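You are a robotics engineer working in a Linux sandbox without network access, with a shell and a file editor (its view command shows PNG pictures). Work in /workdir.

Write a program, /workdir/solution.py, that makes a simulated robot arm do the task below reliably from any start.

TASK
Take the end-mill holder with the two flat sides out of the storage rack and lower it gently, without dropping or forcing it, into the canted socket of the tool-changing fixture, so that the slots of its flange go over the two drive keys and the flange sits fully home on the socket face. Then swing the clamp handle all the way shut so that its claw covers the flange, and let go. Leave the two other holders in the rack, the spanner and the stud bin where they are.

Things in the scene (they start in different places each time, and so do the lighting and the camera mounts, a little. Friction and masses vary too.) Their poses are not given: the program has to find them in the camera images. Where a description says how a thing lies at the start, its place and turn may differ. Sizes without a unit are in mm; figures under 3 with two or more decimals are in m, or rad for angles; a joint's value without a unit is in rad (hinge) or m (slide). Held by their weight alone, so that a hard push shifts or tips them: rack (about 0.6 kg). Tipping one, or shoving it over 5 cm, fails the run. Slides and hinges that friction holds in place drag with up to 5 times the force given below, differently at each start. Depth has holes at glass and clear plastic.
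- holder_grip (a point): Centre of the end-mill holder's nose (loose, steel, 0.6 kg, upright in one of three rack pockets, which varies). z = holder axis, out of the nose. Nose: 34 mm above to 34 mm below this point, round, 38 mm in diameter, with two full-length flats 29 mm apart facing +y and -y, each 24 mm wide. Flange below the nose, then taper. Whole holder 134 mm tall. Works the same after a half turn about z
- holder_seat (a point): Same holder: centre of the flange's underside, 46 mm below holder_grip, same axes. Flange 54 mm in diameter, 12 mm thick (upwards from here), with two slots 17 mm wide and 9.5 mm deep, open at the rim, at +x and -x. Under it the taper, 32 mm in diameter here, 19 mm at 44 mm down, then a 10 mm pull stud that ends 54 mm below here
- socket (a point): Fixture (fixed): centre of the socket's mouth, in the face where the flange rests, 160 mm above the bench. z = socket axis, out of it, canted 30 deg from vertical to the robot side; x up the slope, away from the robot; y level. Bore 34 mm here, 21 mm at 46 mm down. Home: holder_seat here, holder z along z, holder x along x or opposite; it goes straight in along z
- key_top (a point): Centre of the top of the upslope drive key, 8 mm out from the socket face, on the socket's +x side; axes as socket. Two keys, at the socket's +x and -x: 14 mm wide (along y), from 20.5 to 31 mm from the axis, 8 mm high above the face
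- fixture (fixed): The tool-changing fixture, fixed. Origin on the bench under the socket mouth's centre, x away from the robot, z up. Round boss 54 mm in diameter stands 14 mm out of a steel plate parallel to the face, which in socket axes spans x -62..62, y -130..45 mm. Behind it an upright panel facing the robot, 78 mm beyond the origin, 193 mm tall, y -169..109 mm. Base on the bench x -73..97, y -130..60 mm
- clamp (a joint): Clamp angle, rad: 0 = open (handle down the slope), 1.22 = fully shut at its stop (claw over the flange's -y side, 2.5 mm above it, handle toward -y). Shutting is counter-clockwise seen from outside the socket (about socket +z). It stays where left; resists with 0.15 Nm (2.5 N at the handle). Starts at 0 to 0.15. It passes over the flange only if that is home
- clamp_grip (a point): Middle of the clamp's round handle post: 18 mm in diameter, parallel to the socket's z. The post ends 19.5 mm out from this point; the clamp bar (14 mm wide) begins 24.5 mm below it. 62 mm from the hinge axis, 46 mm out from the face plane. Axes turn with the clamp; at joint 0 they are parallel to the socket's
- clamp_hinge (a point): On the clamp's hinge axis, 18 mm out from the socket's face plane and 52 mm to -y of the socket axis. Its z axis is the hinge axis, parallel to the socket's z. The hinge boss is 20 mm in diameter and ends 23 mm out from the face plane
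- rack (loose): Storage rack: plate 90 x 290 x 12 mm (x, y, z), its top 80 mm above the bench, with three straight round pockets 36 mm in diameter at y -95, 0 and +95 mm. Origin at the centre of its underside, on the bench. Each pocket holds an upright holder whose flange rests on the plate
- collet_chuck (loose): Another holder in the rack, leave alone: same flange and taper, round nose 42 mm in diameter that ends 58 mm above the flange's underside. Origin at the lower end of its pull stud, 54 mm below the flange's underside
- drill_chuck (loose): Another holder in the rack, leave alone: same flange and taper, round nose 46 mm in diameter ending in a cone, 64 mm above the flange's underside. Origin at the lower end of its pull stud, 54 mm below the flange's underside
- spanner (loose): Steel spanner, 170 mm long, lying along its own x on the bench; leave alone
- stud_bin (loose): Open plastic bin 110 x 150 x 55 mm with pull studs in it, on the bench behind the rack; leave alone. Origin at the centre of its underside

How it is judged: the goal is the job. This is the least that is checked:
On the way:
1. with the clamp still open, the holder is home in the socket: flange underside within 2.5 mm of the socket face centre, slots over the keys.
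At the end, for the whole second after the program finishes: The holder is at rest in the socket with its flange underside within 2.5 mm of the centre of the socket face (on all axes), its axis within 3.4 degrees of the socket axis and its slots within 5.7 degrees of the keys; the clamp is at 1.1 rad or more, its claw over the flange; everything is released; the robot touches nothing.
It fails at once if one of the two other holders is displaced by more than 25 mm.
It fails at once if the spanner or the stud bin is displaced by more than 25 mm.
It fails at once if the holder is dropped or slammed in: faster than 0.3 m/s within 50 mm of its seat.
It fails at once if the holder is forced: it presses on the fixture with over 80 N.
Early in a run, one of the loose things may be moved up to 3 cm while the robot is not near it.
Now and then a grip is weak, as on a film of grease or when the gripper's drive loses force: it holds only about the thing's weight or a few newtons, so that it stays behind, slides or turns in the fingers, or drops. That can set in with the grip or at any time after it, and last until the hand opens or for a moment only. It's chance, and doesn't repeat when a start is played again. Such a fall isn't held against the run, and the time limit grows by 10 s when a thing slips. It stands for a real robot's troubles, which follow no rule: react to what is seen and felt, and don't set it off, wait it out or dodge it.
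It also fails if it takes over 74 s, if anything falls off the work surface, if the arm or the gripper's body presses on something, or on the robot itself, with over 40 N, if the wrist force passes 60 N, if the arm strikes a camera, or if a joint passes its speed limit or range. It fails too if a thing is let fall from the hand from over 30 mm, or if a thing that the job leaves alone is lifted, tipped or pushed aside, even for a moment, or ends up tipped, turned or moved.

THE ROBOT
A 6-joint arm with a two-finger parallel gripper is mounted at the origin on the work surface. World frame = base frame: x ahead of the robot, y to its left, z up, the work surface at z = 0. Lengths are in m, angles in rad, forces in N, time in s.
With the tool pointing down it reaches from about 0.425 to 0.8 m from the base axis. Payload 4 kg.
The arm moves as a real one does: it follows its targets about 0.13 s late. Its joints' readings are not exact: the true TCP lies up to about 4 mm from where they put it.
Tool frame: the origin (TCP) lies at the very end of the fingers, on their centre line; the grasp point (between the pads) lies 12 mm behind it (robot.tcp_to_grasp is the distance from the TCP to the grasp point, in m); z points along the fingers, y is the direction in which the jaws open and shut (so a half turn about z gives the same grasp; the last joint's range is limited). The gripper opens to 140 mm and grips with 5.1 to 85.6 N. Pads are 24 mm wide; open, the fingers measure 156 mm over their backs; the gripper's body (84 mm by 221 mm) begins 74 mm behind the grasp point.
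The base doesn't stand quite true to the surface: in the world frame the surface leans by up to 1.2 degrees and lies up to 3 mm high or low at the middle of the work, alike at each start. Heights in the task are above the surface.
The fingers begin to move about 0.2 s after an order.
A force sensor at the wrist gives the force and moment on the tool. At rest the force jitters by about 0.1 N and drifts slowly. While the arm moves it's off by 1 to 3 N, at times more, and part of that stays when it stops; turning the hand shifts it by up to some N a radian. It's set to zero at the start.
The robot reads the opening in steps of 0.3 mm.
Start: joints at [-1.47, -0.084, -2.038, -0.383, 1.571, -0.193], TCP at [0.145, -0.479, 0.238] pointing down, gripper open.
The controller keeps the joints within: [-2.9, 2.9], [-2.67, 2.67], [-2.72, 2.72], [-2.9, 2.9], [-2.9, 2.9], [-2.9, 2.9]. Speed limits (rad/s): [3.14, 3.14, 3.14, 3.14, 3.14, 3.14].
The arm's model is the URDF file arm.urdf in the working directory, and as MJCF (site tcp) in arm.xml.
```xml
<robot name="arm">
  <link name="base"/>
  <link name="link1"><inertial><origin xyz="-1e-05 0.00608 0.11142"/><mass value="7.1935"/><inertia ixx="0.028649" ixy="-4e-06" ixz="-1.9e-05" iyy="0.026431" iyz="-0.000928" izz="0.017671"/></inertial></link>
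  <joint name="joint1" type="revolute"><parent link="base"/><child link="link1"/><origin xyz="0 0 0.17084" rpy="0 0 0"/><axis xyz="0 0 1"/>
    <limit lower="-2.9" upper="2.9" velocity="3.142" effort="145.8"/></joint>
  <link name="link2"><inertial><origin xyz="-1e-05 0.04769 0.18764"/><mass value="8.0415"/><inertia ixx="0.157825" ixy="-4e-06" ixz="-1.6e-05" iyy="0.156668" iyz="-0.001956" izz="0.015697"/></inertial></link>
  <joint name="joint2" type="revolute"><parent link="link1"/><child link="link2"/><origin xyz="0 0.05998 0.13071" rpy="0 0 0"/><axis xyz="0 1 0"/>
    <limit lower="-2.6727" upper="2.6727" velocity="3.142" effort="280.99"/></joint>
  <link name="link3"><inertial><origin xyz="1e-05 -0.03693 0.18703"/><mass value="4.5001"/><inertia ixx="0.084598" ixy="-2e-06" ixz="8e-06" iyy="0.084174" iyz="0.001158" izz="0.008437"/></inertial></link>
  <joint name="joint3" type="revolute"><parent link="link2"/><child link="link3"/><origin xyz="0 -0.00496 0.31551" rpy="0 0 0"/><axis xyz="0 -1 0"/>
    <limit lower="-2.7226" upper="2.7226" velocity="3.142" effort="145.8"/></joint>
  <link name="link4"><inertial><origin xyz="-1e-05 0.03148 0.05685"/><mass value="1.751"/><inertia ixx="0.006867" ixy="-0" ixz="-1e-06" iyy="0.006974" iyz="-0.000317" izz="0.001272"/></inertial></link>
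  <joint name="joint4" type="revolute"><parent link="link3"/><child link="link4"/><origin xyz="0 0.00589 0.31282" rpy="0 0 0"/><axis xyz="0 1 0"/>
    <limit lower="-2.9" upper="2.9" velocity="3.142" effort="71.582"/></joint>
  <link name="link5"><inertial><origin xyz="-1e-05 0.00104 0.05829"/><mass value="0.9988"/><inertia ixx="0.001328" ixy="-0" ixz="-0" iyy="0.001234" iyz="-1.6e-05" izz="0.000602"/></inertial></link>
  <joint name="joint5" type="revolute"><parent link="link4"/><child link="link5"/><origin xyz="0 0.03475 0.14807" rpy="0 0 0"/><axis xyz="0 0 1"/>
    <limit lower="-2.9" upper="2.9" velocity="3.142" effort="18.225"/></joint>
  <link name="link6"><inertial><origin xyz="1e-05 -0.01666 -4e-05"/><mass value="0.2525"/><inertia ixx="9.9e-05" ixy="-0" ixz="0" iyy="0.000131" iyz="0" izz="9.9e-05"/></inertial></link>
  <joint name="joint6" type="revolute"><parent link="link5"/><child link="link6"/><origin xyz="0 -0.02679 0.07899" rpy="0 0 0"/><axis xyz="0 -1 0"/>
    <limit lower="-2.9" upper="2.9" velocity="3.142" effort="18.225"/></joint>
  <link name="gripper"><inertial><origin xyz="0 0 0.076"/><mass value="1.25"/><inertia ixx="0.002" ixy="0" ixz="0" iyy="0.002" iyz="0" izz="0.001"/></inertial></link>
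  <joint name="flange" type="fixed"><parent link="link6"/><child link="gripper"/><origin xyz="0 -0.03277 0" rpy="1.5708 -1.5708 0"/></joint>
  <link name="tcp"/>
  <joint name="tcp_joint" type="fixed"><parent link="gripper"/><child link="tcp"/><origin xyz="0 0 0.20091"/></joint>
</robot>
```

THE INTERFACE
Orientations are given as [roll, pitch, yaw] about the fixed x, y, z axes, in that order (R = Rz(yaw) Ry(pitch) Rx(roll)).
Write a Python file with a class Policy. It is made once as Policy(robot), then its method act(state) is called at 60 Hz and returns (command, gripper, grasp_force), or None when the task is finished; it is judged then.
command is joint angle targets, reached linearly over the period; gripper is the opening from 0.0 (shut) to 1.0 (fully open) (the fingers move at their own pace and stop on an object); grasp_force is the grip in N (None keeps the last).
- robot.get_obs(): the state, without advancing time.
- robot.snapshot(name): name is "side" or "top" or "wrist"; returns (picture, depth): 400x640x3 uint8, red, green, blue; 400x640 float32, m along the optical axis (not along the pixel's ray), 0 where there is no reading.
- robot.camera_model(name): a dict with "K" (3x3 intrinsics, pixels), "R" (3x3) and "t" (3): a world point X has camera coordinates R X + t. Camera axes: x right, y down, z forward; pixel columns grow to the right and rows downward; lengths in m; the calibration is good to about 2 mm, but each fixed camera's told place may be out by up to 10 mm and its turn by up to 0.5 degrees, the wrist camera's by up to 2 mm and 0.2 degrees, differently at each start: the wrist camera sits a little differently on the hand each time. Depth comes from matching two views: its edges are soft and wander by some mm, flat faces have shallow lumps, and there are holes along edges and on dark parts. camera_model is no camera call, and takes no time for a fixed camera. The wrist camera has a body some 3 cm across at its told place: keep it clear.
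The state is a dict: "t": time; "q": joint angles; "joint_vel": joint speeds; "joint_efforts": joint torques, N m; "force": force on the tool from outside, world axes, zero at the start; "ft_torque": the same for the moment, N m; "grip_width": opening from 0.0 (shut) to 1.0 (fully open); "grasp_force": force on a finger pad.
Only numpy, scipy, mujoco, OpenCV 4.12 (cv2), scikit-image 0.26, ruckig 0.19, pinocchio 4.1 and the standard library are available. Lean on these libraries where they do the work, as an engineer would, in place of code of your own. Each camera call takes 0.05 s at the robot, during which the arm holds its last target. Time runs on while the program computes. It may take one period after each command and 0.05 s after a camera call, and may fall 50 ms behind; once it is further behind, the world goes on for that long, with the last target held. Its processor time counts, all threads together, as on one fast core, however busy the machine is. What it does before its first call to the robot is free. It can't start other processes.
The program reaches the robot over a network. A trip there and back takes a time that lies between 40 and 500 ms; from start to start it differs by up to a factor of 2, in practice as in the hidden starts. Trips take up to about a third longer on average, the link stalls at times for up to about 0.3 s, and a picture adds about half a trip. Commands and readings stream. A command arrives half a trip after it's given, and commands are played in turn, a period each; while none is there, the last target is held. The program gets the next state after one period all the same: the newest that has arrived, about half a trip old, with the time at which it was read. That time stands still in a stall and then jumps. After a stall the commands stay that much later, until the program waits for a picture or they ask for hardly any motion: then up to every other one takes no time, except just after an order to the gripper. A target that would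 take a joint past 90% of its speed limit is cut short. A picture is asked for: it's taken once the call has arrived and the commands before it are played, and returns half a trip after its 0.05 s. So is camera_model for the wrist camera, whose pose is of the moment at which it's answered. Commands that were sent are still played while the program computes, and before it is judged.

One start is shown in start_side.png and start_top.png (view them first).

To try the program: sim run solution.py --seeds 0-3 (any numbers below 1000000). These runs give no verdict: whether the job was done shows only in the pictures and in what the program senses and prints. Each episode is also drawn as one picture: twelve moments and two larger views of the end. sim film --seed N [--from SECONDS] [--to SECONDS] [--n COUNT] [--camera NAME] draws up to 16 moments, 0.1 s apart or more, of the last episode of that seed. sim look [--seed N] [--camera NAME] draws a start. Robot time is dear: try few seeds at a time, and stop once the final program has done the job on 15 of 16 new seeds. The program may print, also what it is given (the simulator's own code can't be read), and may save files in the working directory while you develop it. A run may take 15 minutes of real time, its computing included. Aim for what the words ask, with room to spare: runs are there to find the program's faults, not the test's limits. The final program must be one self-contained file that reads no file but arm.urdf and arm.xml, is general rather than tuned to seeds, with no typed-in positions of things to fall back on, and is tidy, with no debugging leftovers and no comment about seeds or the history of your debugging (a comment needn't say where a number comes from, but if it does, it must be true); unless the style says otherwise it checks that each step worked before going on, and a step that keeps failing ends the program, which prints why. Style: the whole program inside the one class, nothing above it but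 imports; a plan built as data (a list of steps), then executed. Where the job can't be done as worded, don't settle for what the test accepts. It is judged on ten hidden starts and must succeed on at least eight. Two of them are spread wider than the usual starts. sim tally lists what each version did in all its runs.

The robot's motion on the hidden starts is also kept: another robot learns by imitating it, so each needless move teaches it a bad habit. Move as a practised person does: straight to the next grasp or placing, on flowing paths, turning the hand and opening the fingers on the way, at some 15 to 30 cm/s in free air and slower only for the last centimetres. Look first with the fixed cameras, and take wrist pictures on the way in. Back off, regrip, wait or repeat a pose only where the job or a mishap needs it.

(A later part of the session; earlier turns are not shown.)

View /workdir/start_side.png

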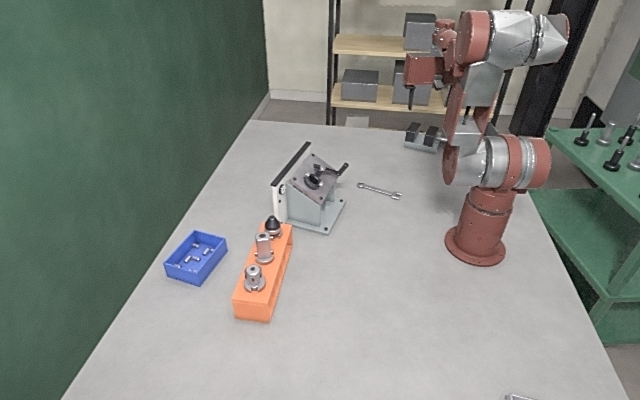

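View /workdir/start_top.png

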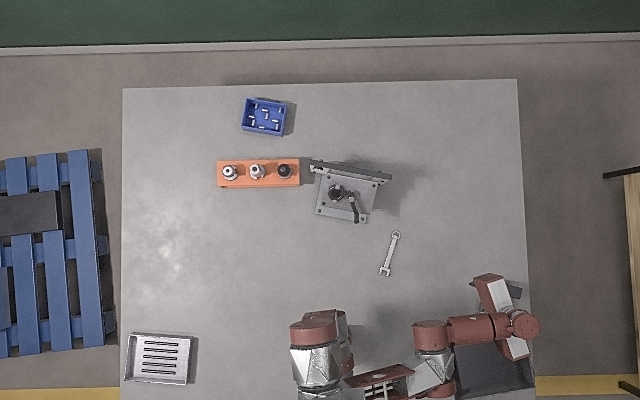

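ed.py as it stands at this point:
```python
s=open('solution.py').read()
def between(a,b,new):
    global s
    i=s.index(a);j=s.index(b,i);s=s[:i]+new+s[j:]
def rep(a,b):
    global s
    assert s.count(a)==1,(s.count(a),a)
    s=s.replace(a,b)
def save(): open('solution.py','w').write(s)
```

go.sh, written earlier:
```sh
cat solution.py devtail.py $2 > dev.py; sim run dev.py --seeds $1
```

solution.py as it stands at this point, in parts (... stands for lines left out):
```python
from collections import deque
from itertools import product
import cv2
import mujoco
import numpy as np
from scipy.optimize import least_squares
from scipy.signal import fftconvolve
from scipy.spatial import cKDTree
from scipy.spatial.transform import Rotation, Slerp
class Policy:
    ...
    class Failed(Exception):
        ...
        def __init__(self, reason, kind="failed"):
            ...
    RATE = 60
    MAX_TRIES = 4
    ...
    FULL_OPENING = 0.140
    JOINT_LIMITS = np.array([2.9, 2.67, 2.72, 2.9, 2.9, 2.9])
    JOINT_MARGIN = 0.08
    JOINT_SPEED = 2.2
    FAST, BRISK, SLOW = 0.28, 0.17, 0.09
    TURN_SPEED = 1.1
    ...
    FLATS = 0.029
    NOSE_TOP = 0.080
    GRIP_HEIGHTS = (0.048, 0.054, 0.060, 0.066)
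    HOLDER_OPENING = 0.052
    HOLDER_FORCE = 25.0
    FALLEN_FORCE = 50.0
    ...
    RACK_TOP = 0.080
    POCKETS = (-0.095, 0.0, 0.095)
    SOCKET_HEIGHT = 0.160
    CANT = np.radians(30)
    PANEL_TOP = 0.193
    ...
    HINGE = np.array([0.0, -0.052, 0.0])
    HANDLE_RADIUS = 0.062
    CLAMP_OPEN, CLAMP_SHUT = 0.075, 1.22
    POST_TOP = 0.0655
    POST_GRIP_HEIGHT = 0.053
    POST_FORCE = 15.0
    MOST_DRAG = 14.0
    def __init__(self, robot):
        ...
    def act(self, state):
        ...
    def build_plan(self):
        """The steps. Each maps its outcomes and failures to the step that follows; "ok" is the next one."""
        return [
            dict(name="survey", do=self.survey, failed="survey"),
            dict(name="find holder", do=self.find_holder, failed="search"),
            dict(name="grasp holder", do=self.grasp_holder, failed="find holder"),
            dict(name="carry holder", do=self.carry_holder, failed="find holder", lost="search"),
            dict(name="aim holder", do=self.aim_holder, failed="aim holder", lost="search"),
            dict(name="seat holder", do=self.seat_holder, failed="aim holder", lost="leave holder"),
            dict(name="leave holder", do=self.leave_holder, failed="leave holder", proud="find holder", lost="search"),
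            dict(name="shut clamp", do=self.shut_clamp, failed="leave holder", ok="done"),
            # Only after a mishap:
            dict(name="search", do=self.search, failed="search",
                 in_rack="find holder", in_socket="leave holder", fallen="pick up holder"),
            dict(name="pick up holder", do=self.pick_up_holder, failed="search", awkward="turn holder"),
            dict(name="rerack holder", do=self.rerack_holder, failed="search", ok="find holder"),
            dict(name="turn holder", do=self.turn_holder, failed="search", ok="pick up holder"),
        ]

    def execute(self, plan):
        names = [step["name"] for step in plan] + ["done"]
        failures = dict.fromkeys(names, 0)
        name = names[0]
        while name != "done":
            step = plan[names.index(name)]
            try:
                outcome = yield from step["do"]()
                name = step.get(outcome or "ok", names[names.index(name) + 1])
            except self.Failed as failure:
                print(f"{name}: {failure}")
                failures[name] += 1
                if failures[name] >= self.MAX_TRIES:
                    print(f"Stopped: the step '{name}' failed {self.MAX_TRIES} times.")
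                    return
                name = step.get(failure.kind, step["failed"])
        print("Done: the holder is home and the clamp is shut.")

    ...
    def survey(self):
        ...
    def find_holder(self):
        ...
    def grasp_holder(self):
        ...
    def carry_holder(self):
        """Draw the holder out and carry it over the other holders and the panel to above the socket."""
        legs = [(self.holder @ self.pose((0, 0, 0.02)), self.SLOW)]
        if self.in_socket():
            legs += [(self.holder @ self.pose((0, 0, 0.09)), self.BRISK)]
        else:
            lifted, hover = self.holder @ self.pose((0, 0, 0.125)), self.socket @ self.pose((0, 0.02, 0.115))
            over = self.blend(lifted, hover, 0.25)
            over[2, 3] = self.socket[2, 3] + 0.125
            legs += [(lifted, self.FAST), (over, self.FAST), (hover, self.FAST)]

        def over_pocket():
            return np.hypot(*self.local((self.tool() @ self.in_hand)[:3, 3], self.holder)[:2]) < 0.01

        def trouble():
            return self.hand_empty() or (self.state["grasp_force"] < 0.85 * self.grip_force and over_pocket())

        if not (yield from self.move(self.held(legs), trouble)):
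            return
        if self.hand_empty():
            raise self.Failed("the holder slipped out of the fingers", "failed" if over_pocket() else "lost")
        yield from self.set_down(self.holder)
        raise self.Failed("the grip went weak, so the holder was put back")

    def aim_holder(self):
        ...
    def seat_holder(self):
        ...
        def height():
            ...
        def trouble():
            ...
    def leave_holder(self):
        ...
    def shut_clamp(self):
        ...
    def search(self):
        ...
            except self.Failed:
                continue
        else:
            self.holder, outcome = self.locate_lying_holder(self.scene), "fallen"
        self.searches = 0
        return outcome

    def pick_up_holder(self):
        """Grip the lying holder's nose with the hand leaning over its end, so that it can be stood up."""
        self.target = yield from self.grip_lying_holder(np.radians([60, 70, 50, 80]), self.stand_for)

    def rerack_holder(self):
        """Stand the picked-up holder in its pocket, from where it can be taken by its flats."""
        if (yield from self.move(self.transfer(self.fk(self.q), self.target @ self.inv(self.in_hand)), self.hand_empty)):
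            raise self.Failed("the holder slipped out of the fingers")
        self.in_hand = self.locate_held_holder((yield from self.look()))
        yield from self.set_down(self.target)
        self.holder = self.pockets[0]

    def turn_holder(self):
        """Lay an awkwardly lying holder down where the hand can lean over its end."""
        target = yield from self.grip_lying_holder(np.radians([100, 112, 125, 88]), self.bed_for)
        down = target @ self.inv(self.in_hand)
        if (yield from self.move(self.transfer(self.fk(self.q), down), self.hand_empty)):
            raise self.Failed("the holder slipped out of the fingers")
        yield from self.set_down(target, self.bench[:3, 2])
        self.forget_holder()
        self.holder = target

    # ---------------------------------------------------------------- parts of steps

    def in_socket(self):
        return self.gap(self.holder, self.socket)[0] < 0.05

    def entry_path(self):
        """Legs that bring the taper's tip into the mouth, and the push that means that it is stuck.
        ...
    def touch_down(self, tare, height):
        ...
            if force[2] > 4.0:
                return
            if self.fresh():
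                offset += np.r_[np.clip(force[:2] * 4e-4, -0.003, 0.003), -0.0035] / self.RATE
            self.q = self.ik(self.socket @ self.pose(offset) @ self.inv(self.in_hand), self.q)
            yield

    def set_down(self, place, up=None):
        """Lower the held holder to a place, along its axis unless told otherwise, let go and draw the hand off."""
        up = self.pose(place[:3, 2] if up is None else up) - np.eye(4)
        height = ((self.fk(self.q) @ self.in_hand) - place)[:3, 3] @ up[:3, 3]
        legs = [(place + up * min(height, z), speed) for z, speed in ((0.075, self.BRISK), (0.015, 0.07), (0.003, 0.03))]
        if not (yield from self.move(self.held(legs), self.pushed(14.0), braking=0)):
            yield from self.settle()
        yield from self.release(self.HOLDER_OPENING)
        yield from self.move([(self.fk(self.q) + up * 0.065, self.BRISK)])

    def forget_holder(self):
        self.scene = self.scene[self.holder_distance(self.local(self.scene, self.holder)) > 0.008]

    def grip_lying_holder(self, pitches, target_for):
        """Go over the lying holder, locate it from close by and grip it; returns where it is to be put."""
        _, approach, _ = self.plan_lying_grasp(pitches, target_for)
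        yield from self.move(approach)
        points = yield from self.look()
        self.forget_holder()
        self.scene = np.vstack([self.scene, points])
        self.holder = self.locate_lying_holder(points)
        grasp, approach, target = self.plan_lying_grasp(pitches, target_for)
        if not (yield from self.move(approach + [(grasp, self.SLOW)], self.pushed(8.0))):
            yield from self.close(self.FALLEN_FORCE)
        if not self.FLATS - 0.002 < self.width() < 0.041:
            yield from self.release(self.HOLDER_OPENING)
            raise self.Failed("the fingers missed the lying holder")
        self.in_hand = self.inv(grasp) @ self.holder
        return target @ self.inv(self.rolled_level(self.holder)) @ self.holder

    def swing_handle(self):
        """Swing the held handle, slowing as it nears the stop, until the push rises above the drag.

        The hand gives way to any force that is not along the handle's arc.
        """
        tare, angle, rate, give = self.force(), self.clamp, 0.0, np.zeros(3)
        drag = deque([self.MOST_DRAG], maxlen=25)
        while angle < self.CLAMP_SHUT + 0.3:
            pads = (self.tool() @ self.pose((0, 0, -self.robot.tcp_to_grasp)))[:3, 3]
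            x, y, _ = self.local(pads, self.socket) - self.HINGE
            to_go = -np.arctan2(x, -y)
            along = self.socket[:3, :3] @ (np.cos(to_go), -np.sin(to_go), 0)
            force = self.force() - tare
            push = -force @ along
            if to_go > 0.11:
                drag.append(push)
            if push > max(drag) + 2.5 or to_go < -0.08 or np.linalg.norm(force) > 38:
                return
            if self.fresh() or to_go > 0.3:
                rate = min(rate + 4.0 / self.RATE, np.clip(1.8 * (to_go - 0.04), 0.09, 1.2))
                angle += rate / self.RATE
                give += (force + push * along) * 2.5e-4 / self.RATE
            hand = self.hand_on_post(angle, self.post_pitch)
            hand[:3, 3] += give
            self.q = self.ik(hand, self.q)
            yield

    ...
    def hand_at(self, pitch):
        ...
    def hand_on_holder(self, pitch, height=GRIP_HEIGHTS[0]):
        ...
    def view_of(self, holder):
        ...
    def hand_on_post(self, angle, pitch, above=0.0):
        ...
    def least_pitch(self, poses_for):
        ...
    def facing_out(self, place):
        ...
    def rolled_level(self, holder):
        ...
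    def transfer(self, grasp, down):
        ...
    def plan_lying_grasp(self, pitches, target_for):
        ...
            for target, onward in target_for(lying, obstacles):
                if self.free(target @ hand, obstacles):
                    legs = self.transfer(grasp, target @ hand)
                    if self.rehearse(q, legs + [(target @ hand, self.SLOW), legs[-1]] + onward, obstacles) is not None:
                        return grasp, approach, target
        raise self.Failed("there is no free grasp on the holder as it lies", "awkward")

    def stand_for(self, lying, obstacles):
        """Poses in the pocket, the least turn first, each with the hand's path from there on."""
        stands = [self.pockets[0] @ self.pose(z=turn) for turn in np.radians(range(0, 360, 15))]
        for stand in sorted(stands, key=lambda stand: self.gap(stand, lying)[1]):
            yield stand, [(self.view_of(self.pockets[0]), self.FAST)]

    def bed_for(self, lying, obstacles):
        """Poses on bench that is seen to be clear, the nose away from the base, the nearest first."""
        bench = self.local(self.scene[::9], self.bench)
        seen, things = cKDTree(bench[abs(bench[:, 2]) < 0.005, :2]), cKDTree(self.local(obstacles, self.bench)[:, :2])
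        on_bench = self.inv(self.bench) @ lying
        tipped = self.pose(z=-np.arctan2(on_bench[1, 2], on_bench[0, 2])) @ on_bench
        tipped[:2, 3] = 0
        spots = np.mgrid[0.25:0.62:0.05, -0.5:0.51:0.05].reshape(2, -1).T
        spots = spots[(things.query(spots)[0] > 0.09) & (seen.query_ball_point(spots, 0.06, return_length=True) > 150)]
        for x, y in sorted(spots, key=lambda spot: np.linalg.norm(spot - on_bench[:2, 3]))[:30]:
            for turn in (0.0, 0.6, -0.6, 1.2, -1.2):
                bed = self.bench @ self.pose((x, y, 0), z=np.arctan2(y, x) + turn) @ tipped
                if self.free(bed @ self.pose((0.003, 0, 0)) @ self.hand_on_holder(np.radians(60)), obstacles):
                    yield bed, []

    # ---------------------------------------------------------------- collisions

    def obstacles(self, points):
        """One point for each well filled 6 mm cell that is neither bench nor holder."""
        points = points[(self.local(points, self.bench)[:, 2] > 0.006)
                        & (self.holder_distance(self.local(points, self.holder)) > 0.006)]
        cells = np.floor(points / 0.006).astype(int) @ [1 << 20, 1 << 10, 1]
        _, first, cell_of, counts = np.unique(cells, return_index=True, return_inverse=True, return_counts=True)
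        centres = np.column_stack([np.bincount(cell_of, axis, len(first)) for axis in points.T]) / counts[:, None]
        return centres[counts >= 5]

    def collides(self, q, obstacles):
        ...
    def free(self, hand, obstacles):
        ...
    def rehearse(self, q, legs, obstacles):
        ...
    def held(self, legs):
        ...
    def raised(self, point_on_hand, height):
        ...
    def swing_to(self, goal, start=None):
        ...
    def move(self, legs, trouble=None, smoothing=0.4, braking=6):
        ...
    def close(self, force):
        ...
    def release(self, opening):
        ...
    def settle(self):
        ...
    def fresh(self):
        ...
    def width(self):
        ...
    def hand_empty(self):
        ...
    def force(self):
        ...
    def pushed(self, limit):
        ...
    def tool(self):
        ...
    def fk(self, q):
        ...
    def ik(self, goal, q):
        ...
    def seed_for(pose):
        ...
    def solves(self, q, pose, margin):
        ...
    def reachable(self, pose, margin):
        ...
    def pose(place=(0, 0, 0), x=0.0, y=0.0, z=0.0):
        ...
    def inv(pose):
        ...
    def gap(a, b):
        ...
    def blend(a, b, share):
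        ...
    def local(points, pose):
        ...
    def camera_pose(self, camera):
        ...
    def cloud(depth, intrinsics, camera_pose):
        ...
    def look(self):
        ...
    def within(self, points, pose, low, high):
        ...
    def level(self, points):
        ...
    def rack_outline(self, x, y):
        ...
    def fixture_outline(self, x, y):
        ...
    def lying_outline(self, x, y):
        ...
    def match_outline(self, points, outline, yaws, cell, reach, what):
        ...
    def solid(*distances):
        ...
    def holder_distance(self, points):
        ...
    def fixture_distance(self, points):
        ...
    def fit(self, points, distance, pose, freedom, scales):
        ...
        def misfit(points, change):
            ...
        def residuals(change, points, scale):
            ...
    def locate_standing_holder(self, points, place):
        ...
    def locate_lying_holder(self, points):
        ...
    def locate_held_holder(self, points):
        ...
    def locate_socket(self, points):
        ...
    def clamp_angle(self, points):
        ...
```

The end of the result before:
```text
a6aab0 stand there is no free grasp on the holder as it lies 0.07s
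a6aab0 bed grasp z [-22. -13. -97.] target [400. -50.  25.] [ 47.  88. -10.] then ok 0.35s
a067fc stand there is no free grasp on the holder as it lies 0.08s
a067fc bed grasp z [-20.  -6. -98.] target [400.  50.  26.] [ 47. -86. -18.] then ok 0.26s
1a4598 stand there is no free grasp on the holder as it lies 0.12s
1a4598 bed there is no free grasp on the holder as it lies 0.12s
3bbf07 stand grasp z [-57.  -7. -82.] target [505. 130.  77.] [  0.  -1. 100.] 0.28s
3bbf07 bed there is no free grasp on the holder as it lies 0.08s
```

```bash
cd /workdir; python - <<'E'
from ed import *
between("    def set_down","    def forget_holder",'''    def set_down(self, place, up):
        """Lower the held holder to a place against a direction, let go and draw the hand off it."""
        height = ((self.fk(self.q) @ self.in_hand)[:3, 3] - place[:3, 3]) @ up
        legs = [(self.pose(up * min(height, z)) @ place, speed)
                for z, speed in ((0.075, self.BRISK), (0.015, 0.07), (0.003, 0.03))]
        if not (yield from self.move(self.held(legs), self.pushed(14.0), braking=0)):
            yield from self.settle()
        yield from self.release(self.HOLDER_OPENING)
        yield from self.move([(self.pose(up * 0.065) @ self.fk(self.q), self.BRISK)])

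''')
rep("self.set_down(self.holder)","self.set_down(self.holder, self.holder[:3, 2])")
between("    def pick_up_holder","    # ---------------------------------------------------------------- parts of steps",'''    def rerack_holder(self):
        """Stand the lying holder in its pocket, gripping its nose with the hand leaning over its end."""
        yield from self.move_lying_holder(np.radians([60, 70, 50, 80]), self.stands_for)
        self.holder = self.pockets[0]

    def turn_holder(self):
        """Lay an awkwardly lying holder down where the hand can lean over its end."""
        yield from self.move_lying_holder(np.radians([100, 112, 125, 88]), self.beds_for)

''')
between("    def forget_holder","    def swing_handle",'''    def move_lying_holder(self, pitches, targets_for):
        """Go over the lying holder, locate it from close by, grip it and put it at one of the targets."""
        _, approach, _ = self.plan_lying_grasp(pitches, targets_for)
        yield from self.move(approach)
        points = yield from self.look()
        self.scene = self.without_holder(self.scene)
        self.holder = self.locate_lying_holder(points)
        self.scene = self.without_holder(np.vstack([self.scene, points]))
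        grasp, approach, target = self.plan_lying_grasp(pitches, targets_for)
        if not (yield from self.move(approach + [(grasp, self.SLOW)], self.pushed(8.0))):
            yield from self.close(self.FALLEN_FORCE)
        if not self.FLATS - 0.002 < self.width() < 0.041:
            yield from self.release(self.HOLDER_OPENING)
            raise self.Failed("the fingers missed the lying holder")
        self.in_hand = self.inv(grasp) @ self.rolled_level(self.holder)
        if (yield from self.move(self.transfer(grasp, target @ self.inv(self.in_hand)), self.hand_empty)):
            raise self.Failed("the holder slipped out of the fingers")
        yield from self.set_down(target, self.bench[:3, 2])
        self.holder = target

''')
rep('''fallen="pick up holder"),''','''fallen="rerack holder"),''')
between('''            dict(name="pick up holder"''','''        ]

    def execute''','''            dict(name="rerack holder", do=self.rerack_holder, failed="search", awkward="turn holder", ok="find holder"),
            dict(name="turn holder", do=self.turn_holder, failed="search", ok="rerack holder"),
''')
import ed
ed.s=ed.s.replace("target_for","targets_for").replace("def stand_for","def stands_for").replace("def bed_for","def beds_for")
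rep('''        points = points[(self.local(points, self.bench)[:, 2] > 0.006)
                        & (self.holder_distance(self.local(points, self.holder)) > 0.006)]
''','''        points = self.without_holder(points[self.local(points, self.bench)[:, 2] > 0.006])
''')
rep('''    def obstacles(self''','''    def without_holder(self, points):
        return points[self.holder_distance(self.local(points, self.holder)) > 0.007]

    def obstacles(self''')
save()
E
printf "$(cat inj_drop.py)\n" 62 8 33 > inj.py; sh go.sh 20-21 inj.py;printf "$(cat inj_drop.py)\n" 100 10 33 > inj.py; sh go.sh 23-24 inj.py
```

```text
seed 20: ran (49.18 s, 1.68 s of it while the program computed)
  peaks (forces smoothed over 0.04 s; joint_speed as a share of its limit): {'wrist_N': 27.59, 'joint_speed': 0.58}
  printed:
    0.00 survey
    0.00 find holder
         standing [-3.8 10.1 -8.2  0.3  0.5 -6.5]
    4.23 grasp holder
         width 28.7
    5.97 carry holder
    carry holder: the holder slipped out of the fingers
    7.58 search
         lying [385.5 -10.6  25.8] axis [-82.6 -55.1 -12.1] y [ 54.1 -71.5 -44.3]
    8.78 rerack holder
    rerack holder: there is no free grasp on the holder as it lies
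    8.78 turn holder
         lying [380.6   2.4  22.2] axis [-79.1 -60.4  -9.7] y [-60.7  79.4   0.8]
         width 28.7
    19.77 rerack holder
         lying [501.7  -0.7  23. ] axis [ 36.  -92.7 -10.6] y [93.3 36.1  1.3]
         width 28.7
    29.75 find holder
         standing [ -1.2  -1.6   0.7   0.6   0.3 -43.1]
    32.74 grasp holder
         width 29.0
    34.98 carry holder
    37.66 aim holder
         socket moved [-10.6  13.9  -8.9   0.3   0.1  -1.3]
         in hand moved [-1.1 -1.4 -1.3 -0.   0.3 -0. ]
    38.18 seat holder
    40.83 leave holder
         socket moved [ 0.  -1.3 -0.1  0.   0.   0.5]
         standing [-1.2  1.2  0.  -0.  -0.1 -1.7]
         clamp 0.133
    42.70 shut clamp
         width 17.7
         clamp 1.265
    Done: the holder is home and the clamp is shut.
    tag 48881d socket [ 593.1 -278.5  151.8] pitch 0.0 0.0
    Fmax [('surve', 0), ('find ', 4), ('grasp', 4), ('carry', 10), ('searc', 4), ('turn ', 16), ('rerac', 11), ('find ', 2), ('grasp', 3), ('carry', 10), ('aim h', 10), ('seat ', 9), ('leave', 6), ('shut ', 28)]
seed 21: ran (50.69 s, 2.01 s of it while the program computed)
  peaks (forces smoothed over 0.04 s; joint_speed as a share of its limit): {'wrist_N': 25.91, 'joint_speed': 0.56}
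  printed:
    0.00 survey
    0.00 find holder
         standing [-12.1 -15.  -10.5  -0.6  -0.  -28.8]
    4.04 grasp holder
         width 28.7
    5.88 carry holder
    carry holder: the holder slipped out of the fingers
    7.39 search
         lying [325.   12.5  23. ] axis [-90.7 -40.9 -10. ] y [-41.   91.2  -1.1]
    8.88 rerack holder
    rerack holder: there is no free grasp on the holder as it lies
    8.88 turn holder
         lying [326.4  13.9  21.7] axis [-90.9 -40.5  -9.6] y [ 40.7 -91.3  -0. ]
         width 28.7
    21.30 rerack holder
         lying [399.3 -99.9  20.9] axis [56.9 81.8 -8. ] y [ 82.  -57.3  -2. ]
         width 28.7
    31.70 find holder
         standing [-0.  -1.   0.5 -0.2  0.3 45.9]
    34.92 grasp holder
         width 28.7
    37.08 carry holder
    39.42 aim holder
         socket moved [-19.8  -8.4   0.1   1.2   0.4   2.2]
         in hand moved [ 0.7 -1.2 -1.2  0.1  0.5  0. ]
    39.81 seat holder
    42.44 leave holder
         socket moved [-0.   0.1 -0.1  0.1  0.1  0.6]
         standing [-1.2  1.2  0.  -0.  -0.2  2.4]
         clamp 0.048
    44.28 shut clamp
         width 17.7
         clamp 1.253
    Done: the holder is home and the clamp is shut.
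    tag 4e7f9d socket [ 609.2 -199.7  152.8] pitch 0.0 0.0
    Fmax [('surve', 0), ('find ', 3), ('grasp', 4), ('carry', 9), ('searc', 4), ('turn ', 8), ('rerac', 9), ('find ', 2), ('grasp', 7), ('carry', 9), ('aim h', 7), ('seat ', 7), ('leave', 8), ('shut ', 27)]
seed 20 drawn, picture: /workdir/pics/film_41_20.png
seed 21 drawn, picture: /workdir/pics/film_41_21.png
2 run
seed 23: ran (26.18 s, 0.64 s of it while the program computed)
  peaks (forces smoothed over 0.04 s; joint_speed as a share of its limit): {'wrist_N': 20.37, 'joint_speed': 0.34}
  printed:
    0.00 survey
    0.00 find holder
         standing [-14.3   1.1   0.3  -0.5   0.3 -23.4]
    5.00 grasp holder
         width 28.7
    6.79 carry holder
    carry holder: the grip went weak, so the holder was put back
    8.55 find holder
         standing [-1.3 -2.   0.3 -0.2 -0.1  1.7]
    9.48 grasp holder
         width 28.7
    11.17 carry holder
    14.71 aim holder
         socket moved [-2.6  9.7 -0.6  0.   0.3 -1. ]
         in hand moved [ 0.4 -1.3 -1.2  0.1  0.2 -0. ]
    15.24 seat holder
    17.84 leave holder
         socket moved [ 0.2 -0.9 -0.2  0.   0.   0.7]
         standing [-1.3  0.6  0.1 -0.  -0.  -0.3]
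         clamp 0.123
    19.66 shut clamp
         width 17.7
         clamp 1.263
    Done: the holder is home and the clamp is shut.
    tag ddfd07 socket [ 600.4 -307.8  151.4] pitch 0.0 0.0
    Fmax [('surve', 0), ('find ', 3), ('grasp', 2), ('carry', 3), ('find ', 2), ('grasp', 9), ('carry', 8), ('aim h', 6), ('seat ', 6), ('leave', 6), ('shut ', 23)]
seed 24: stopped at 52.13 s: the program stopped with an error, or used up its computing time (52.13 s, 2.25 s of it while the program computed)
  peaks (forces smoothed over 0.04 s; joint_speed as a share of its limit): {'wrist_N': 37.23, 'joint_speed': 0.5}
  printed:
    Traceback (most recent call last):
      File "/workdir/dev.py", line 947, in act
        r=_Q.act(s,st)
      File "/workdir/dev.py", line 940, in act
        if r is None: s.dump()
                      ~~~~~~^^
      File "/workdir/dev.py", line 935, in dump
        pickle.dump(dict(log=s.log,looks=s.looks,shots=[x for x in s.shots if x[1]!='wrist'],socket=s.socket),open('data/r%s.pkl'%s.tag,'wb'))
        ~~~~~~~~~~~^^^^^^^^^^^^^^^^^^^^^^^^^^^^^^^^^^^^^^^^^^^^^^^^^^^^^^^^^^^^^^^^^^^^^^^^^^^^^^^^^^^^^^^^^^^^^^^^^^^^^^^^^^^^^^^^^^^^^^^^^^^
    OSError: [Errno 27] File too large
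    0.00 survey
    0.00 find holder
         standing [  6.2 -13.9  -1.7  -0.    0.1 -21.7]
    3.83 grasp holder
         width 28.7
    5.61 carry holder
    7.46 aim holder
    aim holder: the holder slipped out of the fingers
    7.87 search
    search: the holder is not to be seen
    9.20 search
         lying [ 242.2 -163.7   17.5] axis [-91.1  40.4  -8.4] y [-40.5 -91.4  -0.7]
    10.88 rerack holder
    rerack holder: there is no free grasp on the holder as it lies
    10.88 turn holder
         lying [ 243.2 -163.4   17.1] axis [-90.8  41.   -8.3] y [-41.2 -91.1  -0. ]
         width 28.7
    23.48 rerack holder
         lying [ 248.8 -350.8   15.8] axis [96.8 23.5 -8.8] y [-23.4  97.2   3. ]
         width 28.7
    34.50 find holder
         standing [ 1.5  1.8  0.7 -0.1  0.4 60.5]
    37.26 grasp holder
         width 28.7
    39.58 carry holder
    41.84 aim holder
         socket moved [  5.9 -11.7  -4.5  -0.7   0.1  -1.5]
         in hand moved [-0.4  0.5 -0.8  0.   0.3  0. ]
    42.22 seat holder
    44.88 leave holder
         socket moved [-0.2 -0.3  0.2  0.1  0.   0.2]
         standing [-1.4  0.6  0.1  0.  -0.1 -0.4]
         clamp 0.037
    46.86 shut clamp
         width 17.7
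         clamp 1.236
    Done: the holder is home and the clamp is shut.
    tag 4990ba socket [515.9 -88.3 153.6] pitch 10.0 10.0
    Fmax [('surve', 0), ('find ', 3), ('grasp', 3), ('carry', 9), ('aim h', 8), ('searc', 3), ('turn ', 9), ('rerac', 10), ('find ', 1), ('grasp', 3), ('carry', 9), ('aim h', 8), ('seat ', 8), ('leave', 8), ('shut ', 38)]
seed 23 drawn, picture: /workdir/pics/film_43_23.png
seed 24 drawn, picture: /workdir/pics/film_43_24.png
2 run
```

View /workdir/pics/film_43_24.png

```bash
cd /workdir; rm -f data/r4990ba.pkl; sed -n 78,345p solution.py; awk 'length>125' solution.py; wc -l solution.py
```

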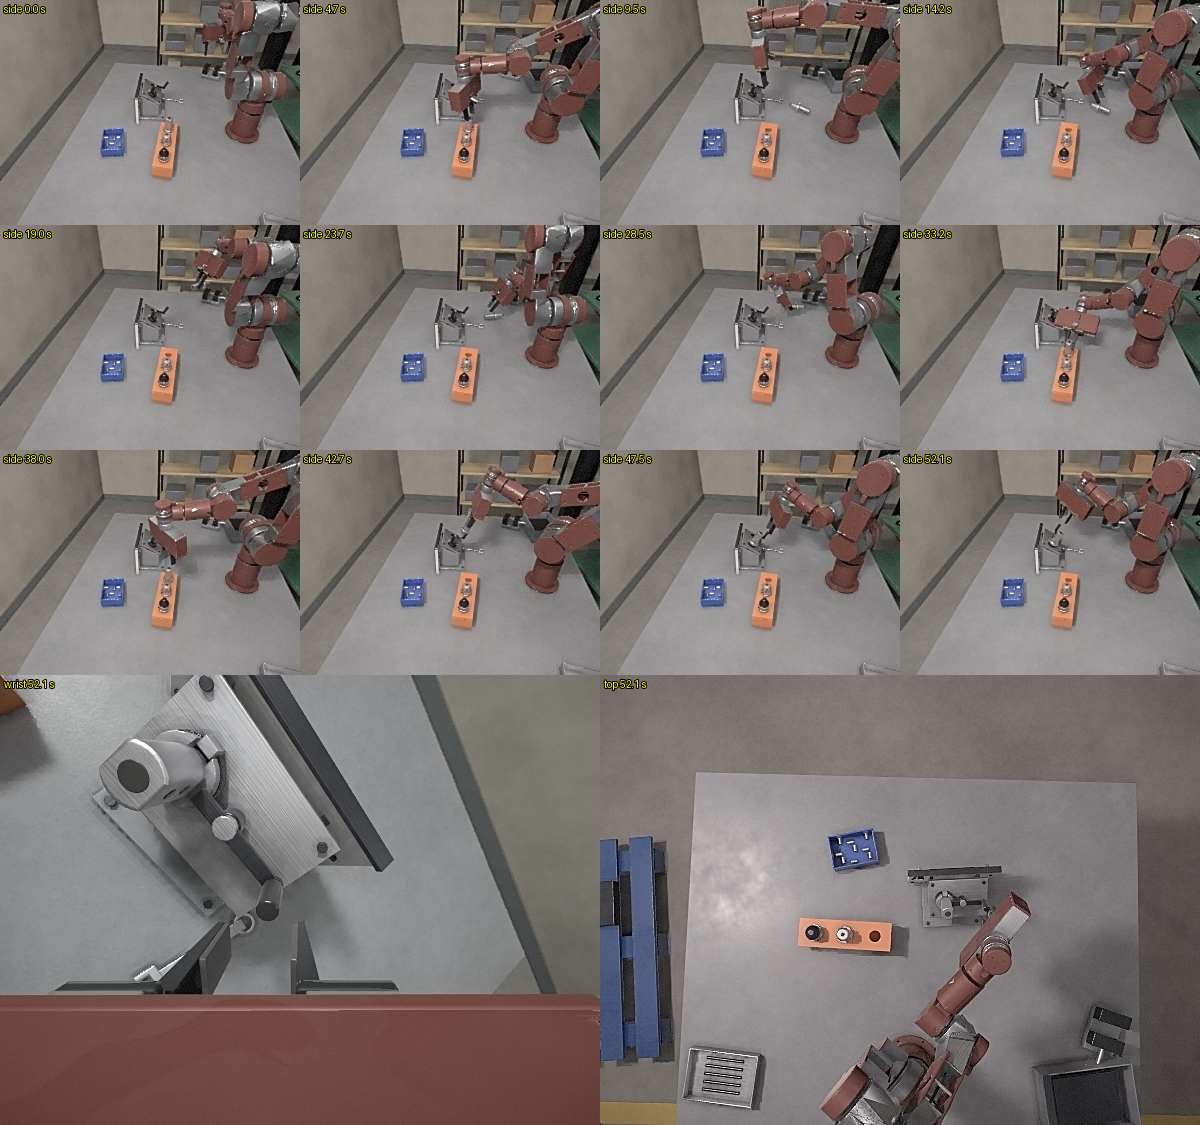

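```text
            next(self.program)
        except StopIteration:
            return None
        return self.q.copy(), self.opening / self.FULL_OPENING, self.grip_force

    # ---------------------------------------------------------------- plan

    def build_plan(self):
        """The steps. Each maps its outcomes and failures to the step that follows; "ok" is the next one."""
        return [
            dict(name="survey", do=self.survey, failed="survey"),
            dict(name="find holder", do=self.find_holder, failed="search"),
            dict(name="grasp holder", do=self.grasp_holder, failed="find holder"),
            dict(name="carry holder", do=self.carry_holder, failed="find holder", lost="search"),
            dict(name="aim holder", do=self.aim_holder, failed="aim holder", lost="search"),
            dict(name="seat holder", do=self.seat_holder, failed="aim holder", lost="leave holder"),
            dict(name="leave holder", do=self.leave_holder, failed="leave holder", proud="find holder", lost="search"),
            dict(name="shut clamp", do=self.shut_clamp, failed="leave holder", ok="done"),
            # Only after a mishap:
            dict(name="search", do=self.search, failed="search",
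                 in_rack="find holder", in_socket="leave holder", fallen="rerack holder"),
            dict(name="rerack holder", do=self.rerack_holder, failed="search", awkward="turn holder", ok="find holder"),
            dict(name="turn holder", do=self.turn_holder, failed="search", ok="rerack holder"),
        ]

    def execute(self, plan):
        names = [step["name"] for step in plan] + ["done"]
        failures = dict.fromkeys(names, 0)
        name = names[0]
        while name != "done":
            step = plan[names.index(name)]
            try:
                outcome = yield from step["do"]()
                name = step.get(outcome or "ok", names[names.index(name) + 1])
            except self.Failed as failure:
                print(f"{name}: {failure}")
                failures[name] += 1
                if failures[name] >= self.MAX_TRIES:
                    print(f"Stopped: the step '{name}' failed {self.MAX_TRIES} times.")
                    return
                name = step.get(failure.kind, step["failed"])
        print("Done: the holder is home and the clamp is shut.")

    # ---------------------------------------------------------------- steps

    def survey(self):
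        """Find the bench, the rack, the tallest holder and the fixture with the top camera."""
        yield
        camera = self.robot.camera_model("wrist")
        self.intrinsics = camera["K"]
        self.camera_mount = self.inv(self.tool()) @ self.camera_pose(camera)
        camera = self.robot.camera_model("top")
        points = self.level(self.cloud(self.robot.snapshot("top")[1], camera["K"], self.camera_pose(camera)))
        rack = self.match_outline(points, self.rack_outline, range(-90, 90, 6), 0.006, 0.17, "rack")
        fixture = self.match_outline(points, self.fixture_outline, range(-72, 73, 6), 0.006, 0.21, "fixture")
        if rack[:3, 0] @ rack[:3, 3] < 0:
            rack = rack @ self.pose(z=np.pi)
        pockets = [rack @ self.pose((0, y, self.RACK_TOP)) for y in self.POCKETS]
        pockets.sort(key=lambda p: -np.percentile(points[np.hypot(*(points[:, :2] - p[:2, 3]).T) < 0.02, 2], 80))
        self.pockets = [self.bench @ pocket for pocket in pockets]
        self.holder = self.pockets[0]
        self.socket = self.bench @ fixture @ self.pose((0, 0, self.SOCKET_HEIGHT), y=-self.CANT)
        self.pitch = self.least_pitch(lambda pitch: [
            self.socket @ self.pose((-0.01, 0, z)) @ self.hand_on_holder(pitch) for z in (0, 0.06, 0.11)])

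    def find_holder(self):
        """Go over the standing holder and locate it with the wrist camera."""
        self.opening = self.HOLDER_OPENING
        yield from self.move(self.swing_to(self.view_of(self.holder)))
        self.scene = yield from self.look()
        self.holder = self.locate_standing_holder(self.scene, self.holder)
        if not self.in_socket():
            self.pockets[0] = self.facing_out(self.holder)

    def grasp_holder(self):
        """Come down over the nose and grip its flats, as low as the things around allow."""
        obstacles = self.obstacles(self.scene)
        hands = [self.hand_on_holder(self.pitch, height) for height in self.GRIP_HEIGHTS]
        hand = next((h for h in hands if not self.collides(self.ik(self.holder @ h, self.q), obstacles)), hands[-1])
        above = self.holder @ self.pose((0, 0, 0.060)) @ hand
        blocked = yield from self.move([(above, self.BRISK), (self.holder @ hand, 0.13)], self.pushed(10.0))
        if not blocked:
            yield from self.close(self.HOLDER_FORCE)
        if abs(self.width() - self.FLATS) > 0.002:
            reason = f"the fingers stopped {self.width() * 1000:.1f} mm apart, not on the flats"
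            yield from self.release(self.HOLDER_OPENING)
            yield from self.move([(above, self.BRISK)])
            raise self.Failed(reason)
        self.in_hand = self.inv(hand)

    def carry_holder(self):
        """Draw the holder out and carry it over the other holders and the panel to above the socket."""
        legs = [(self.holder @ self.pose((0, 0, 0.02)), self.SLOW)]
        if self.in_socket():
            legs += [(self.holder @ self.pose((0, 0, 0.09)), self.BRISK)]
        else:
            lifted, hover = self.holder @ self.pose((0, 0, 0.125)), self.socket @ self.pose((0, 0.02, 0.115))
            over = self.blend(lifted, hover, 0.25)
            over[2, 3] = self.socket[2, 3] + 0.125
            legs += [(lifted, self.FAST), (over, self.FAST), (hover, self.FAST)]

        def over_pocket():
            return np.hypot(*self.local((self.tool() @ self.in_hand)[:3, 3], self.holder)[:2]) < 0.01

        def trouble():
            return self.hand_empty() or (self.state["grasp_force"] < 0.85 * self.grip_force and over_pocket())

        if not (yield from self.move(self.held(legs), trouble)):
            return
        if self.hand_empty():
            raise self.Failed("the holder slipped out of the fingers", "failed" if over_pocket() else "lost")
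        yield from self.set_down(self.holder, self.holder[:3, 2])
        raise self.Failed("the grip went weak, so the holder was put back")

    def aim_holder(self):
        """Locate the socket and the held holder in one picture, so that the camera's error drops out."""
        points = yield from self.look()
        if self.hand_empty():
            raise self.Failed("the holder slipped out of the fingers", "lost")
        self.socket = self.locate_socket(points)
        self.in_hand = self.locate_held_holder(points)

    def seat_holder(self):
        """Lower the holder along the socket's axis until its flange rests on the face."""
        tare = self.force()
        legs, limit = self.entry_path()
        legs += self.held([(self.socket @ self.pose((0, 0, 0.012)), self.SLOW),
                           (self.socket @ self.pose((0, 0, 0.0015)), 0.03)])

        def height():
            return self.local((self.tool() @ self.in_hand)[:3, 3], self.socket)[2]

        def trouble():
            jolt = np.linalg.norm(self.recent[-1]["ft_torque"] - self.recent[0]["ft_torque"])
            slipped = jolt > 0.7 and height() > 0.062
            return slipped or self.hand_empty() or (self.force() - tare) @ self.socket[:3, 2] > limit

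        if not (yield from self.move(legs, trouble, braking=0)):
            yield from self.touch_down(tare, 0.0015)
        if self.hand_empty():
            raise self.Failed("the holder slipped out of the fingers", "lost")
        if height() > 0.012:
            reason = f"the holder slipped or was stopped {height() * 1000:.0f} mm short of home"
            yield from self.move([(self.raised(self.in_hand, 0.085), self.BRISK)], smoothing=0.15)
            raise self.Failed(reason)

    def leave_holder(self):
        """Let go, cross to above the clamp's handle and see from there that the holder is home."""
        yield from self.release(0.046)
        self.post_pitch = self.least_pitch(lambda pitch: [
            self.hand_on_post(angle, pitch, z) for angle in (0, 0.6, self.CLAMP_SHUT) for z in (0, 0.055)])
        view = self.hand_on_post(self.CLAMP_OPEN, self.post_pitch, 0.055)
        yield from self.move([(self.raised(np.eye(4), self.NOSE_TOP + 0.02), self.BRISK), (view, self.FAST)])
        points = yield from self.look()
        self.socket = self.locate_socket(points)
        self.holder = self.locate_standing_holder(points, self.socket)
        height = self.local(self.holder[:3, 3], self.socket)[2]
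        if height > 0.002 or self.gap(self.holder, self.socket)[1] > 0.15:
            raise self.Failed(f"the holder is not home: its flange is {height * 1000:.1f} mm off the face", "proud")
        self.clamp = self.clamp_angle(points)

    def shut_clamp(self):
        """Take the handle, swing it to its stop, let go and see that it is shut."""
        legs = [(self.hand_on_post(self.clamp, self.post_pitch, z), self.BRISK) for z in (0.04, 0.0)]
        if not (yield from self.move(legs, self.pushed(10.0))):
            yield from self.close(self.POST_FORCE)
        if abs(self.width() - 0.018) < 0.004:
            yield from self.swing_handle()
        yield from self.release(0.040)
        yield from self.move([(self.raised(np.eye(4), self.POST_TOP + 0.03), self.BRISK)])
        self.clamp = self.clamp_angle((yield from self.look()))
        if self.clamp < self.CLAMP_SHUT - 0.04:
            raise self.Failed(f"the clamp stands at {self.clamp:.2f} rad, short of its stop")

    def search(self):
        """Look down on the work, from a new place each time, for a holder that got away."""
        views = [((-0.05, 0.0), 0.2), ((-0.08, -0.2), 0.3), ((0.10, 0.0), 0.0), ((-0.05, 0.2), 0.2)]
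        offset, pitch = views[self.searches % len(views)]
        place = (self.pockets[0][:2, 3] + self.socket[:2, 3]) / 2 + offset
        place *= max(1.0, 0.44 / np.linalg.norm(place))
        view = self.facing_out(self.pose((*place, 0.34))) @ self.hand_at(pitch)
        up = self.fk(self.q)
        up[2, 3] = max(up[2, 3], 0.26)
        self.opening = self.FULL_OPENING
        self.searches += 1
        yield from self.move([(up, self.BRISK)] + self.swing_to(view, up))
        self.scene = yield from self.look()
        for pocket in [*self.pockets, self.socket]:
            try:
                self.holder = self.locate_standing_holder(self.scene, pocket)
                outcome = "in_socket" if self.in_socket() else "in_rack"
                break
            except self.Failed:
                continue
        else:
            self.holder, outcome = self.locate_lying_holder(self.scene), "fallen"
        self.searches = 0
        return outcome

    def rerack_holder(self):
        """Stand the lying holder in its pocket, gripping its nose with the hand leaning over its end."""
        yield from self.move_lying_holder(np.radians([60, 70, 50, 80]), self.stands_for)
        self.holder = self.pockets[0]

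    def turn_holder(self):
        """Lay an awkwardly lying holder down where the hand can lean over its end."""
        yield from self.move_lying_holder(np.radians([100, 112, 125, 88]), self.beds_for)

    # ---------------------------------------------------------------- parts of steps

    def in_socket(self):
        return self.gap(self.holder, self.socket)[0] < 0.05

    def entry_path(self):
        """Legs that bring the taper's tip into the mouth, and the push that means that it is stuck.

        A holder that has swung in the fingers goes in tip first as it hangs, and the bore swings it back.
        """
        holder = self.fk(self.q) @ self.in_hand
        aligned = self.held([(self.socket @ self.pose((0, 0, z)), 0.15) for z in (0.072, 0.0)])
        if holder[:3, 2] @ self.socket[:3, 2] > np.cos(0.2) and all(self.reachable(p, 0.01) for p, _ in aligned):
            return aligned[:1], 5.0
        pads = self.local(np.array([0, 0, -self.robot.tcp_to_grasp]), self.in_hand)
        swing = np.arctan2(*(holder[:3, 2] @ self.socket[:3, :3])[[0, 2]])
        hanging = self.socket @ self.pose(y=swing)
        legs = self.held([(hanging @ self.pose((0, 0, 0.075)), 0.15), (hanging @ self.pose((0, 0, 0.040)), 0.06)])
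        self.in_hand = self.in_hand @ self.pose(pads) @ self.pose(y=-swing) @ self.pose(-pads)
        return legs + self.held([(self.socket @ self.pose((0, 0, 0.036)), 0.06)]), 15.0

    def touch_down(self, tare, height):
        """Creep down the socket's axis, giving way sideways, until the holder bears on the face."""
        offset = np.array([0.0, 0.0, height])
        while offset[2] > -0.006 and not self.hand_empty():
            force = (self.force() - tare) @ self.socket[:3, :3]
            if force[2] > 4.0:
                return
            if self.fresh():
                offset += np.r_[np.clip(force[:2] * 4e-4, -0.003, 0.003), -0.0035] / self.RATE
            self.q = self.ik(self.socket @ self.pose(offset) @ self.inv(self.in_hand), self.q)
            yield

    def set_down(self, place, up):
        """Lower the held holder to a place against a direction, let go and draw the hand off it."""
        height = ((self.fk(self.q) @ self.in_hand)[:3, 3] - place[:3, 3]) @ up
        legs = [(self.pose(up * min(height, z)) @ place, speed)
                for z, speed in ((0.075, self.BRISK), (0.015, 0.07), (0.003, 0.03))]
        if not (yield from self.move(self.held(legs), self.pushed(14.0), braking=0)):
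            yield from self.settle()
        yield from self.release(self.HOLDER_OPENING)
        yield from self.move([(self.pose(up * 0.065) @ self.fk(self.q), self.BRISK)])

    def move_lying_holder(self, pitches, targets_for):
        """Go over the lying holder, locate it from close by, grip it and put it at one of the targets."""
        _, approach, _ = self.plan_lying_grasp(pitches, targets_for)
        yield from self.move(approach)
        points = yield from self.look()
        self.scene = self.without_holder(self.scene)
        self.holder = self.locate_lying_holder(points)
        self.scene = self.without_holder(np.vstack([self.scene, points]))
        grasp, approach, target = self.plan_lying_grasp(pitches, targets_for)
        if not (yield from self.move(approach + [(grasp, self.SLOW)], self.pushed(8.0))):
            yield from self.close(self.FALLEN_FORCE)
        if not self.FLATS - 0.002 < self.width() < 0.041:
            yield from self.release(self.HOLDER_OPENING)
            raise self.Failed("the fingers missed the lying holder")
        self.in_hand = self.inv(grasp) @ self.rolled_level(self.holder)
        if (yield from self.move(self.transfer(grasp, target @ self.inv(self.in_hand)), self.hand_empty)):
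            raise self.Failed("the holder slipped out of the fingers")
                if np.abs(q - before).max() > 0.6 or not self.solves(q, pose, self.JOINT_MARGIN) or self.collides(q, obstacles):
885 solution.py
```

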